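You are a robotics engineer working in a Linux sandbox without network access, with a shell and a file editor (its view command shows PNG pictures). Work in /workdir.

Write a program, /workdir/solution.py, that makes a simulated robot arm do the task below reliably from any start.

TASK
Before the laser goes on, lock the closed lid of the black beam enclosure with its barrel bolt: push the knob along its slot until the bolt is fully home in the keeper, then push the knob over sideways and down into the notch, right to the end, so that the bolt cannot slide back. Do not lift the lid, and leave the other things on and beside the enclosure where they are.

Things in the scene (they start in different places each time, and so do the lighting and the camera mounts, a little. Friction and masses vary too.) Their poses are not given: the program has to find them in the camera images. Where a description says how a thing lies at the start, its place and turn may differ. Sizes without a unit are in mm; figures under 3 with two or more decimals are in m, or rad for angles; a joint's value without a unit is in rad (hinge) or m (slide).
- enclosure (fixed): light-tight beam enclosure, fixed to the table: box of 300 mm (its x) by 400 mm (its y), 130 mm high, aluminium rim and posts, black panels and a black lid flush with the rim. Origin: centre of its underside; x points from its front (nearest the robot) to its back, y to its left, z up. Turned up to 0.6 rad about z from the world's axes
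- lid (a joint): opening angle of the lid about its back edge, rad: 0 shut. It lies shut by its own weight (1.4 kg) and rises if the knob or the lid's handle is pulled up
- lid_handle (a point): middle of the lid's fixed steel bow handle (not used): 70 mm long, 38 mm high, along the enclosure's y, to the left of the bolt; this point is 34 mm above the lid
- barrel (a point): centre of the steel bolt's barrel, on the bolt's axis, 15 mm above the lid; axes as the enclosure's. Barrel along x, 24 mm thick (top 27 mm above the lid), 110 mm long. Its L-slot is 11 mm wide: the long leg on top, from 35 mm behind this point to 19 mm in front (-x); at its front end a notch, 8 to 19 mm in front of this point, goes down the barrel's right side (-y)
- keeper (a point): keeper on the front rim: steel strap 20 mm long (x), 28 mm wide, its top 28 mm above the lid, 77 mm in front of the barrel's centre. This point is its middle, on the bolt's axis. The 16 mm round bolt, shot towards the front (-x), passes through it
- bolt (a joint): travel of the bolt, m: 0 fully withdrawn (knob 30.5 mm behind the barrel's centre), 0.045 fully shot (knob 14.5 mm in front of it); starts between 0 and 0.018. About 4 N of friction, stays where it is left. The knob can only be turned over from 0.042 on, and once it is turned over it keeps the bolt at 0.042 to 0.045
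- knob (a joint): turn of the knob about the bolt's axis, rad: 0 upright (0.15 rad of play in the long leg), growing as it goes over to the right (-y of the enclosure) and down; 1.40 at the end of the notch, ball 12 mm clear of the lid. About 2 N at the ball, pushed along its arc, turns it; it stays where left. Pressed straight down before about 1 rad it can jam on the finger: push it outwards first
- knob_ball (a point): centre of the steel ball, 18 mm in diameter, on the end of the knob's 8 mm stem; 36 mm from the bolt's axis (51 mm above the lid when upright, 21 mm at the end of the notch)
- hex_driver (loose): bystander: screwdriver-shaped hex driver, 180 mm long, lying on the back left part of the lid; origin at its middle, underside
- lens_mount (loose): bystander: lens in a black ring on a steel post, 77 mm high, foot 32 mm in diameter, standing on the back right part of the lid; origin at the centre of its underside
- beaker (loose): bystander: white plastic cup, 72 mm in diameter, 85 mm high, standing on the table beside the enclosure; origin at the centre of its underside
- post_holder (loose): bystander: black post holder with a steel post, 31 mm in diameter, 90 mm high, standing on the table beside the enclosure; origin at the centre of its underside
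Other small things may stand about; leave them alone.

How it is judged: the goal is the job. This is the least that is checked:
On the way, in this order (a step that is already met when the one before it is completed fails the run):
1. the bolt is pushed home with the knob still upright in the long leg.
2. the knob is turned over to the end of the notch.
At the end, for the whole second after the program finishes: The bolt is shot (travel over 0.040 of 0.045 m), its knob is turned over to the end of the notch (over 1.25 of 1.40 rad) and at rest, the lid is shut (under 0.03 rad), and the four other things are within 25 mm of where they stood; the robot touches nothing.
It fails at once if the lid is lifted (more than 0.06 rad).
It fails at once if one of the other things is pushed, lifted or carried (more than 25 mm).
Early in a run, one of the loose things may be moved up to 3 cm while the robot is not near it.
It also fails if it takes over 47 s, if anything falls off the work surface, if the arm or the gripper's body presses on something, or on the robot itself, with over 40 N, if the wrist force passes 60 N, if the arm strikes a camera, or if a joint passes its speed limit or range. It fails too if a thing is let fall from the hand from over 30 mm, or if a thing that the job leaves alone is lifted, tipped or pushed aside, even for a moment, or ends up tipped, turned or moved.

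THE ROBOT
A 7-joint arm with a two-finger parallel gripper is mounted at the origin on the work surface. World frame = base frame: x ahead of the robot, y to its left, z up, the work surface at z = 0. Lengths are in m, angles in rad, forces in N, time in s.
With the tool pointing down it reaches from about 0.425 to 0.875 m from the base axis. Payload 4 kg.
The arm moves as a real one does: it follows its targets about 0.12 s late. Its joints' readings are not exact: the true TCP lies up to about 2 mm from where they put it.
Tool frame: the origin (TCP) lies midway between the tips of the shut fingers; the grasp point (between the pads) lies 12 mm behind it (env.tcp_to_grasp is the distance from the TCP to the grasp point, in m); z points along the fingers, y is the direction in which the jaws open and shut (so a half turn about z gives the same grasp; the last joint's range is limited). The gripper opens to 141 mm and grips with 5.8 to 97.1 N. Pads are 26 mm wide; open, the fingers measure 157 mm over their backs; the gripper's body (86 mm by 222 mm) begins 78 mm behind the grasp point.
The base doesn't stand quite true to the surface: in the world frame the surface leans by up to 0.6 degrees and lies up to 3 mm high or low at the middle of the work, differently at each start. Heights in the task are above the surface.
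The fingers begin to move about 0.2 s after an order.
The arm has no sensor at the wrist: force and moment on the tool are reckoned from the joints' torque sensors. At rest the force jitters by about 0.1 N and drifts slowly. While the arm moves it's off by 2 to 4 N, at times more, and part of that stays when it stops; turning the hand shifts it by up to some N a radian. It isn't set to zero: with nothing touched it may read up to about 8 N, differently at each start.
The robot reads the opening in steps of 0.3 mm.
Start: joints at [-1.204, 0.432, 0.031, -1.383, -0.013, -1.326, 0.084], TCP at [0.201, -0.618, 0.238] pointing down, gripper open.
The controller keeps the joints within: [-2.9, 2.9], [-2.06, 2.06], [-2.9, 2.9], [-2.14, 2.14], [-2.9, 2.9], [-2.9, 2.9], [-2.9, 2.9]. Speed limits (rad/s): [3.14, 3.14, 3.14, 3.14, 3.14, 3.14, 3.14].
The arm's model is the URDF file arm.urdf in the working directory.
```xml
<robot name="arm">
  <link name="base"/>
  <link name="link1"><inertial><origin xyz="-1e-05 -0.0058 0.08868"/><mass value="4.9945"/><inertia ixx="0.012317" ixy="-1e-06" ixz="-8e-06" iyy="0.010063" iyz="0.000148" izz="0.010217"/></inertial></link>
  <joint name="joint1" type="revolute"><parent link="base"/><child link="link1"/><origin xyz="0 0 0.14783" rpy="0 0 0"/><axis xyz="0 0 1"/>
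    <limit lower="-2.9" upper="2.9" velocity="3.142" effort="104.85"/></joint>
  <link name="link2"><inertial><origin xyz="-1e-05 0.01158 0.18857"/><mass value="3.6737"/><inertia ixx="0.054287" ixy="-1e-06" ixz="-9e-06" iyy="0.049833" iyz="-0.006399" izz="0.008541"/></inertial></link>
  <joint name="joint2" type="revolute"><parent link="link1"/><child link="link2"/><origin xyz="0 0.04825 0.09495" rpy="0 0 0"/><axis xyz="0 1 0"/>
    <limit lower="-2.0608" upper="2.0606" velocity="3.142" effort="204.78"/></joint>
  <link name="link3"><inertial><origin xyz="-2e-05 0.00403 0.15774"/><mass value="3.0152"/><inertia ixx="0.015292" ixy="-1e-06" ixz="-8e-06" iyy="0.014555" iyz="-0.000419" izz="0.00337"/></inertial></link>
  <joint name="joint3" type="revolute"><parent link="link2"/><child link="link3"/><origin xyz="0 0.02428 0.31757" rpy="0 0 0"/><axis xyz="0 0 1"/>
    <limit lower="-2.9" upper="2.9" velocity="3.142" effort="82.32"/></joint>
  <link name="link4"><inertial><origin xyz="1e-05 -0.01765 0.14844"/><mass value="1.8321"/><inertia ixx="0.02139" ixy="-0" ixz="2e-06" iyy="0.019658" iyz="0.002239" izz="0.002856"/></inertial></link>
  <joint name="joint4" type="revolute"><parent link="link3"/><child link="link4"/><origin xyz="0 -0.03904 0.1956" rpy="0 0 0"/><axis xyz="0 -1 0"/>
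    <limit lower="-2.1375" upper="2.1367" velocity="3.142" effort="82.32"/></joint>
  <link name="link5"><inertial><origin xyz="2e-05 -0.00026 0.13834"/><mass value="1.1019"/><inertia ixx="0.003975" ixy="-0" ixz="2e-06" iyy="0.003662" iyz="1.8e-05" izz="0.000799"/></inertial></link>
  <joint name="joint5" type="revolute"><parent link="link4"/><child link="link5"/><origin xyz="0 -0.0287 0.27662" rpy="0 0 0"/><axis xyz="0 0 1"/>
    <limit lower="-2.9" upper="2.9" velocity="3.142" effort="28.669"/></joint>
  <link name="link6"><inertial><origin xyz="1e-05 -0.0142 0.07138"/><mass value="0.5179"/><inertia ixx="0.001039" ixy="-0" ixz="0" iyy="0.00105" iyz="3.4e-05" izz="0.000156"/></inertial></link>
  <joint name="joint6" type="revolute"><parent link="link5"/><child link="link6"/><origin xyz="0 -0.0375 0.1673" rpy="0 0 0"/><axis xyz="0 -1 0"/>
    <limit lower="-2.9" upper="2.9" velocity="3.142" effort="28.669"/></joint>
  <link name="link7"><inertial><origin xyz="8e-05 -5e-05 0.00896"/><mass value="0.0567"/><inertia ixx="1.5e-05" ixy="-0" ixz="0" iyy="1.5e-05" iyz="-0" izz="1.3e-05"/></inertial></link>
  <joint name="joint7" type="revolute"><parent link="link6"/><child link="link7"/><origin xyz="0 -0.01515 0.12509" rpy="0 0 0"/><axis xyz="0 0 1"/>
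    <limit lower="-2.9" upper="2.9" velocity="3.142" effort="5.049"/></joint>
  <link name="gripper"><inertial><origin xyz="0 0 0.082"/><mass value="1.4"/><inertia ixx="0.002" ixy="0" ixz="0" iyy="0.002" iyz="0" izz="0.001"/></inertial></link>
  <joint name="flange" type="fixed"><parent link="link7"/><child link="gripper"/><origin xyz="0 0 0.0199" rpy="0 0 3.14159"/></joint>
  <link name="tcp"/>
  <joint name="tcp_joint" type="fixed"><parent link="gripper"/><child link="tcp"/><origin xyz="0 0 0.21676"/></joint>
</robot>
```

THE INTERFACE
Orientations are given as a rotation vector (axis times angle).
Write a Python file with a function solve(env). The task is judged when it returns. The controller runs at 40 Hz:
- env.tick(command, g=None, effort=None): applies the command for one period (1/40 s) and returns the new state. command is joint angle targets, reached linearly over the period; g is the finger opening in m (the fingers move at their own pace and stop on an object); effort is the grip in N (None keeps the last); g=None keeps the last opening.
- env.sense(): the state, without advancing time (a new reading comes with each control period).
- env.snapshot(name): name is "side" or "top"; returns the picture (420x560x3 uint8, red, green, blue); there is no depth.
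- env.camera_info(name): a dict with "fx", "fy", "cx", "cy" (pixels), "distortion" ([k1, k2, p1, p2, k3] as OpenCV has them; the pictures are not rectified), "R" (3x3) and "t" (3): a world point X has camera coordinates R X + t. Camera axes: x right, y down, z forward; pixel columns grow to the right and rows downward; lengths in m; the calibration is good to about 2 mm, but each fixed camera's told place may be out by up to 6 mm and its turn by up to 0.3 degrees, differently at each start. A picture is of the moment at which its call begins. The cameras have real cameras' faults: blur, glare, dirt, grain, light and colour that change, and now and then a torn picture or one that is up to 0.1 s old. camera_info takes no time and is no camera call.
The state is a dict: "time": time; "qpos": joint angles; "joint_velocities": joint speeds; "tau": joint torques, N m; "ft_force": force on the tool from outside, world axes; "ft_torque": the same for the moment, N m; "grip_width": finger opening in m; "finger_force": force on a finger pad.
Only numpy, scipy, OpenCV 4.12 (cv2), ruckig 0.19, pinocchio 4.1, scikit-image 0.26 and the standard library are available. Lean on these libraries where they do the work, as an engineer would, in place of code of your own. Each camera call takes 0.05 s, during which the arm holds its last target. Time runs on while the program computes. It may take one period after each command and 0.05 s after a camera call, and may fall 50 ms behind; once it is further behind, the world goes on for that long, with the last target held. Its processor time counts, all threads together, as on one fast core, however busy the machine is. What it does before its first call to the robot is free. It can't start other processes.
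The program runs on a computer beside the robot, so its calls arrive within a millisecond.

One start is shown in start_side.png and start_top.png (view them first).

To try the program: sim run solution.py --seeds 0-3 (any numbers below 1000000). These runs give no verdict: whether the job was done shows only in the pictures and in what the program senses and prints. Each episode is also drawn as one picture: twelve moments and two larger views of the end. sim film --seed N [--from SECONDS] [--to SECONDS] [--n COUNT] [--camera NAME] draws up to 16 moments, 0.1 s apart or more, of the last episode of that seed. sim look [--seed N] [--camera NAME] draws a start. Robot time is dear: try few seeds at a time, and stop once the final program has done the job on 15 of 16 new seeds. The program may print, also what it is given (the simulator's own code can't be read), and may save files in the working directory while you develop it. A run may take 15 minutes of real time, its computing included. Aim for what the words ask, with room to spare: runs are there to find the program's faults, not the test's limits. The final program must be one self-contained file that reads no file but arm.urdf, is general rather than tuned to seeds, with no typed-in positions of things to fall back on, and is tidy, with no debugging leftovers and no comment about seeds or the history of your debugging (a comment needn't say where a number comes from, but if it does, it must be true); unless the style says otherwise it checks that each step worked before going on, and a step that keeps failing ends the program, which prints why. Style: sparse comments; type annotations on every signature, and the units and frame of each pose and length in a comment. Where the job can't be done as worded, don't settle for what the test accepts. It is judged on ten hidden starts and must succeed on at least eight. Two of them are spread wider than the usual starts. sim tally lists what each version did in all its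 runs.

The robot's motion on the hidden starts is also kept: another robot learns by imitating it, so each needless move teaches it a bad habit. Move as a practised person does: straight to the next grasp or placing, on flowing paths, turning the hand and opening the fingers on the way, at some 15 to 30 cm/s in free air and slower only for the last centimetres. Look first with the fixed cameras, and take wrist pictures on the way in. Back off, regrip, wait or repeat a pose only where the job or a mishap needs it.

View /workdir/start_side.png

View /workdir/start_top.png

```bash
cd /workdir; ls -la; sim --help; cat arm.urdf | head -5; nproc; python3 -c "import matplotlib; print(matplotlib.__version__)"
```

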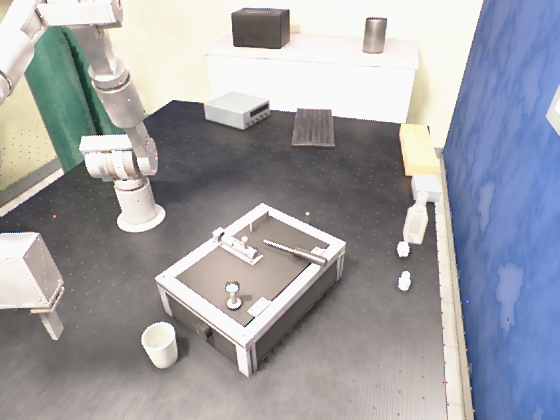

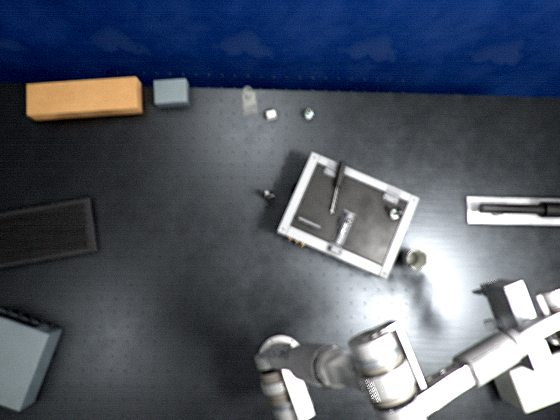

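```text
total 680
drwxr-xr-x  3 agent agent   4096 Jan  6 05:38 .
drwxr-xr-x 23 root  root    4096 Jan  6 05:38 ..
-rw-r--r--  1 agent agent   3473 Jan  1  1970 arm.urdf
drwxr-xr-x  2 agent agent   4096 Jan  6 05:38 pics
-rw-r--r--  1 agent agent 286719 Jan  1  1970 start_side.png
-rw-r--r--  1 agent agent 389282 Jan  1  1970 start_top.png
usage: sim [-h] {run,look,film,tally} ...

positional arguments:
  {run,look,film,tally}

options:
  -h, --help            show this help message and exit
<robot name="arm">
  <link name="base"/>
  <link name="link1"><inertial><origin xyz="-1e-05 -0.0058 0.08868"/><mass value="4.9945"/><inertia ixx="0.012317" ixy="-1e-06" ixz="-8e-06" iyy="0.010063" iyz="0.000148" izz="0.010217"/></inertial></link>
  <joint name="joint1" type="revolute"><parent link="base"/><child link="link1"/><origin xyz="0 0 0.14783" rpy="0 0 0"/><axis xyz="0 0 1"/>
    <limit lower="-2.9" upper="2.9" velocity="3.142" effort="104.85"/></joint>
4
Traceback (most recent call last):
  File "<string>", line 1, in <module>
    import matplotlib; print(matplotlib.__version__)
    ^^^^^^^^^^^^^^^^^
ModuleNotFoundError: No module named 'matplotlib'
```

```bash
cd /workdir; sim run --help; sim look --help; sim film --help; sim tally; ls pics
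python3 -c "
import cv2
a=cv2.imread('start_side.png')[190:390,140:360];b=cv2.imread('start_top.png')[130:300,250:440]
cv2.imwrite('/tmp/a.png',cv2.resize(a,None,fx=5,fy=5,interpolation=cv2.INTER_CUBIC));cv2.imwrite('/tmp/b.png',cv2.resize(b,None,fx=5,fy=5,interpolation=cv2.INTER_CUBIC))"
```

View /tmp/a.png

View /tmp/b.png

```text
usage: sim run [-h] [--seeds SEEDS] [--film] program

positional arguments:
  program

options:
  -h, --help     show this help message and exit
  --seeds SEEDS
  --film
usage: sim look [-h] [--seed SEED] [--camera CAMERA]

options:
  -h, --help       show this help message and exit
  --seed SEED
  --camera CAMERA
usage: sim film [-h] [--seed SEED] [--from START] [--to STOP] [--n N]
                [--camera CAMERA]

options:
  -h, --help       show this help message and exit
  --seed SEED
  --from START
  --to STOP
  --n N
  --camera CAMERA
no runs yet
```

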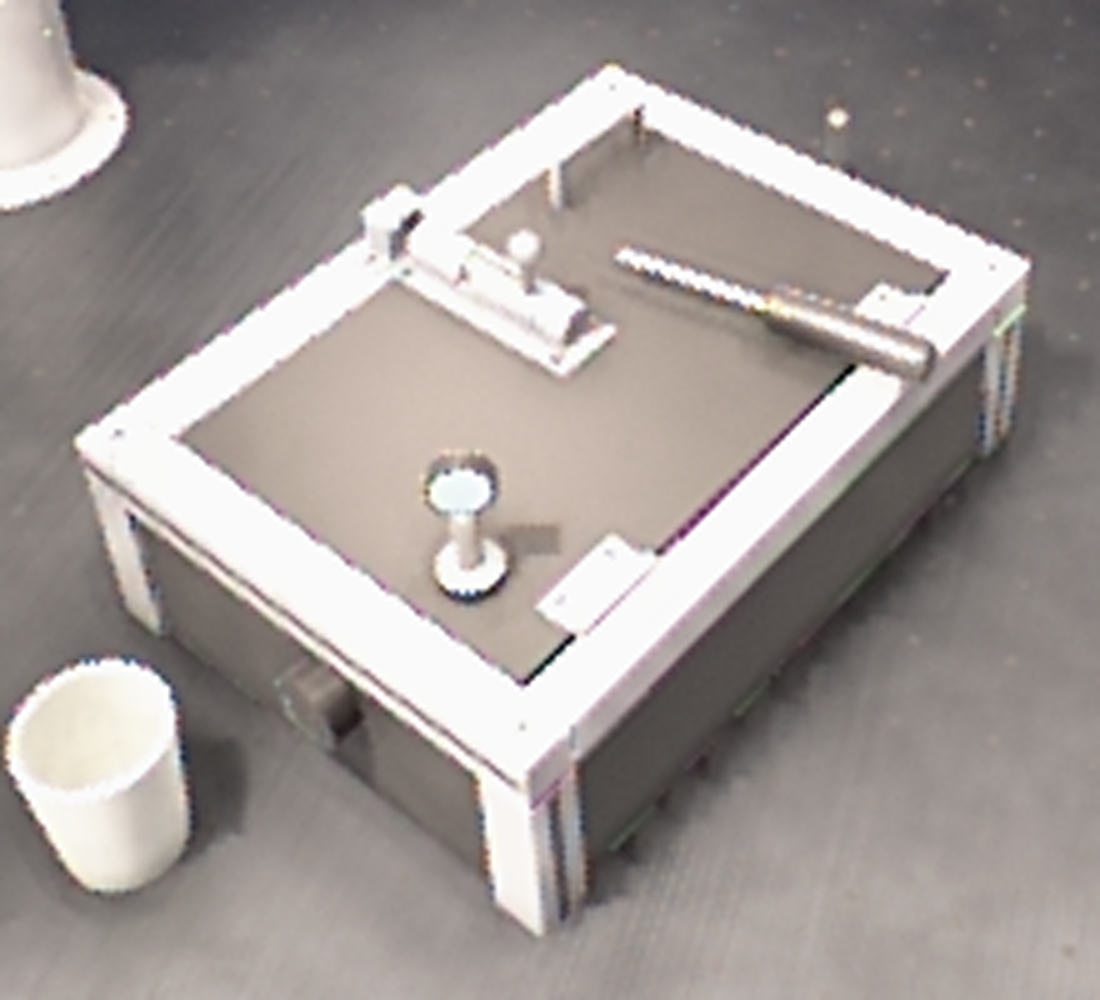

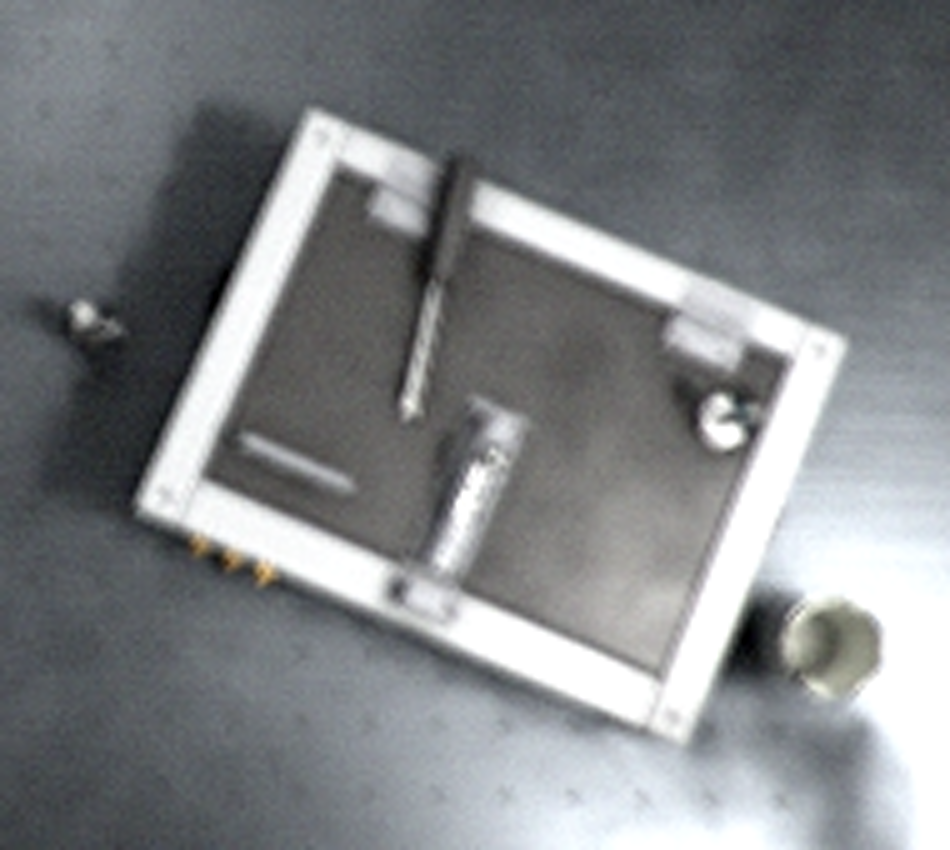

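```bash
cd /workdir; mkdir -p data dev; cat > dev/grab.py <<'E'
import numpy as np, pickle, os, time
def solve(env):
    d={'info':{n:env.camera_info(n) for n in('side','top')},'side':[],'top':[]}
    s=env.sense(); 
    for i in range(4):
        for n in('side','top'): d[n].append(env.snapshot(n))
    k=int(abs(d['info']['top']['t'][0])*1e6)
    pickle.dump(d,open(f'/workdir/data/g_{k}.pkl','wb'))
    print(k,d['info'],s,env.tcp_to_grasp)
E
sim run dev/grab.py --seeds 0-11 > dev/grab.log; head -50 dev/grab.log; ls data pics
```

```text
seed 0: ran (1.7 s)
  peaks (forces smoothed over 0.04 s; joint_speed as a share of its limit): {'wrist_N': 0.02, 'joint_speed': 0.0}
  printed:
    10750 {'side': {'fx': 378.0991666666667, 'fy': 377.6208333333334, 'cx': 283.57166666666666, 'cy': 209.75083333333333, 'distortion': array([-0.0562 ,  0.06441,  0.0006 ,  0.00081, -0.02084]), 'R': array([[ 0.96499589,  0.26209633,  0.00940483],
           [ 0.15993126, -0.55966273, -0.81314182],
           [-0.20785796,  0.78618264, -0.58198963]]), 't': array([-0.51145841,  0.02577968,  1.31480734])}, 'top': {'fx': 403.18833333333333, 'fy': 403.18833333333333, 'cx': 279.5, 'cy': 209.5, 'distortion': array([-0.,  0.,  0.,  0.,  0.]), 'R': array([[-0.00733227, -0.99996436, -0.00418458],
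           [-0.99198068,  0.00780163, -0.12614862],
           [ 0.12617677,  0.00322606, -0.99200253]]), 't': array([0.01075043, 0.53748177, 1.40147454])}} {'time': 0.0, 'qpos': array([-1.20229401,  0.43736783,  0.03413641, -1.38343862, -0.01322485,
           -1.32367744,  0.08582018]), 'joint_velocities': array([ 1.82814459e-03, -2.33779599e-04, -6.47797234e-04,  8.55668778e-04,
            4.53086455e-04,  1.03692757e-03, -6.94232153e-05]), 'tau': array([ -2.38078078, -36.3888402 ,  -3.89329972,  21.46271911,
            -2.64160113,   0.39596494,   0.1268358 ]), 'ft_force': array([ 2.22692688,  2.66666509, -4.3637382 ]), 'ft_torque': array([ 0.44175655, -0.18053261,  0.11295966]), 'finger_force': 0.0, 'grip_width': 0.14060999999999998} 0.0115
seed 1: ran (1.7 s)
  peaks (forces smoothed over 0.04 s; joint_speed as a share of its limit): {'wrist_N': 0.11, 'joint_speed': 0.0}
  printed:
    33532 {'side': {'fx': 378.0991666666667, 'fy': 377.6208333333334, 'cx': 283.57166666666666, 'cy': 209.75083333333333, 'distortion': array([-0.0562 ,  0.06441,  0.0006 ,  0.00081, -0.02084]), 'R': array([[ 0.96993793,  0.24134587, -0.03118615],
           [ 0.11960737, -0.58439726, -0.80260446],
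           [-0.21193037,  0.77474642, -0.59569582]]), 't': array([-0.51157996,  0.04891173,  1.3140595 ])}, 'top': {'fx': 403.18833333333333, 'fy': 403.18833333333333, 'cx': 279.5, 'cy': 209.5, 'distortion': array([-0.,  0.,  0.,  0.,  0.]), 'R': array([[-2.00510703e-02, -9.99793307e-01, -3.36123677e-03],
           [-9.91861545e-01,  2.03145585e-02, -1.25690075e-01],
           [ 1.25732378e-01,  8.13660968e-04, -9.92063862e-01]]), 't': array([0.03353261, 0.53335203, 1.42197821])}} {'time': 0.0, 'qpos': array([-1.20725044,  0.437384  ,  0.03416782, -1.38344369, -0.01314041,
           -1.32341286,  0.08548389]), 'joint_velocities': array([-0.00092271, -0.00022697,  0.00035249,  0.0016078 ,  0.0002887 ,
            0.00056676,  0.00040255]), 'tau': array([ 1.04997301e+00, -3.51316908e+01, -1.69907594e+00,  1.84382200e+01,
           -1.48234659e+00, -6.14328437e-01,  1.46697277e-03]), 'ft_force': array([-0.04865587, -3.69260479, -1.15628772]), 'ft_torque': array([ 0.00727505, -0.0076394 , -0.011149  ]), 'finger_force': 0.0, 'grip_width': 0.14060999999999998} 0.0115
seed 2: ran (1.7 s)
  peaks (forces smoothed over 0.04 s; joint_speed as a share of its limit): {'wrist_N': 0.21, 'joint_speed': 0.0}
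  printed:
    1541 {'side': {'fx': 378.0991666666667, 'fy': 377.6208333333334, 'cx': 283.57166666666666, 'cy': 209.75083333333333, 'distortion': array([-0.0562 ,  0.06441,  0.0006 ,  0.00081, -0.02084]), 'R': array([[ 0.9663457 ,  0.25676948,  0.01566603],
           [ 0.16996606, -0.59157778, -0.78812896],
           [-0.19309978,  0.76426773, -0.61531074]]), 't': array([-0.52145834,  0.00650873,  1.31629239])}, 'top': {'fx': 403.18833333333333, 'fy': 403.18833333333333, 'cx': 279.5, 'cy': 209.5, 'distortion': array([-0.,  0.,  0.,  0.,  0.]), 'R': array([[ 0.01448651, -0.99976481,  0.01613876],
           [-0.9910784 , -0.01649558, -0.13225546],
           [ 0.13249057, -0.01407885, -0.99108427]]), 't': array([-0.0015419 ,  0.54071018,  1.4221936 ])}} {'time': 0.0, 'qpos': array([-1.20091311,  0.43252511,  0.03412783, -1.38816082, -0.01336842,
           -1.32376096,  0.08607702]), 'joint_velocities': array([ 0.00413188, -0.00046596,  0.00073882, -0.00060228,  0.00117681,
           -0.00114563, -0.0002351 ]), 'tau': array([-2.52945901e-01, -4.64876170e+01, -2.33191773e+00,  1.63543146e+01,
           -2.09581777e+00, -1.54728752e-01,  3.02011108e-02]), 'ft_force': array([-0.18092673, -0.46128293, -4.05099319]), 'ft_torque': array([ 0.09242712, -0.30052027,  0.02712447]), 'finger_force': 0.0, 'grip_width': 0.14060999999999998} 0.0115
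seed 3: ran (1.7 s)
  peaks (forces smoothed over 0.04 s; joint_speed as a share of its limit): {'wrist_N': 0.85, 'joint_speed': 0.0}
  printed:
    20854 {'side': {'fx': 378.0991666666667, 'fy': 377.6208333333334, 'cx': 283.57166666666666, 'cy': 209.75083333333333, 'distortion': array([-0.0562 ,  0.06441,  0.0006 ,  0.00081, -0.02084]), 'R': array([[ 0.9652542 ,  0.26073728,  0.01733209],
           [ 0.16848671, -0.57029807, -0.80397285],
           [-0.19974124,  0.77895839, -0.59441338]]), 't': array([-0.49844341,  0.02251856,  1.28635177])}, 'top': {'fx': 403.18833333333333, 'fy': 403.18833333333333, 'cx': 279.5, 'cy': 209.5, 'distortion': array([-0.,  0.,  0.,  0.,  0.]), 'R': array([[ 0.02337903, -0.99969158, -0.00837669],
           [-0.99316775, -0.0222666 , -0.11455139],
           [ 0.11432954,  0.01099755, -0.99338201]]), 't': array([0.0208545 , 0.51580545, 1.42898671])}} {'time': 0.0, 'qpos': array([-1.20121743,  0.43730329,  0.03406159, -1.38811171, -0.01315476,
           -1.32344112,  0.08620415]), 'joint_velocities': array([ 0.00117728, -0.00718708, -0.00034802,  0.00344806,  0.00011815,
           -0.00180097, -0.00160603]), 'tau': array([ -1.88937692, -32.61440032,  -3.11824699,  13.93522265,
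            -1.84699648,  -0.18874985,   0.08589881]), 'ft_force': array([1.60843447, 0.75710997, 1.64164321]), 'ft_torque': array([-0.02195157, -0.11509062,  0.06124697]), 'finger_force': 0.0, 'grip_width': 0.14060999999999998} 0.0115
seed 4: ran (1.7 s)
  peaks (forces smoothed over 0.04 s; joint_speed as a share of its limit): {'wrist_N': 0.22, 'joint_speed': 0.0}
  printed:
    21069 {'side': {'fx': 378.0991666666667, 'fy': 377.6208333333334, 'cx': 283.57166666666666, 'cy': 209.75083333333333, 'distortion': array([-0.0562 ,  0.06441,  0.0006 ,  0.00081, -0.02084]), 'R': array([[ 0.95413182,  0.29935473, -0.00438467],
           [ 0.17340163, -0.56450251, -0.80701226],
           [-0.24405809,  0.76923577, -0.5905184 ]]), 't': array([-0.4760533 ,  0.02675975,  1.36467434])}, 'top': {'fx': 403.18833333333333, 'fy': 403.18833333333333, 'cx': 279.5, 'cy': 209.5, 'distortion': array([-0.,  0.,  0.,  0.,  0.]), 'R': array([[ 0.01188536, -0.99987844, -0.01009222],
data:
g_10750.pkl
g_14566.pkl
g_1541.pkl
g_16280.pkl
g_17344.pkl
g_20854.pkl
g_21069.pkl
g_28415.pkl
g_3173.pkl
g_32844.pkl
g_33532.pkl
g_8814.pkl

pics:
```

```bash
cd /workdir; python3 - <<'E'
import re,os,pickle,cv2,numpy as np
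t=open('dev/grab.log').read()
for s,k in re.findall(r'seed (\d+):.*?printed:\s+(\d+)',t,re.S): os.rename(f'data/g_{k}.pkl',f'data/s{s}.pkl')
for n in('side','top'):
    ims=[pickle.load(open(f'data/s{s}.pkl','rb'))[n][0][:,:,::-1] for s in range(12)]
    cv2.imwrite(f'/tmp/{n}.png',np.vstack([np.hstack(ims[i:i+3]) for i in(0,3,6,9)]))
E
tail -5 dev/grab.log
```

View /tmp/side.png

View /tmp/top.png

```text
           [ 0.13071871,  0.00815838, -0.99138593]]), 't': array([0.03284423, 0.53067076, 1.42638235])}} {'time': 0.0, 'qpos': array([-1.20505139,  0.43252032,  0.03423659, -1.38341654, -0.00979829,
           -1.32344976,  0.0860141 ]), 'joint_velocities': array([-6.28062398e-04, -8.94422723e-04, -6.85213563e-05,  7.01238877e-04,
           -3.16476831e-04, -6.87808717e-04, -4.19905269e-04]), 'tau': array([ 8.53446810e-01, -4.52833564e+01, -9.78076580e-01,  2.05892442e+01,
           -1.21526091e+00,  3.46586802e-01, -3.31287286e-02]), 'ft_force': array([-2.43717618,  1.97320032, -2.42186139]), 'ft_torque': array([ 0.07047258,  0.01803331, -0.05281143]), 'finger_force': 0.0, 'grip_width': 0.14060999999999998} 0.0115
12 run
```

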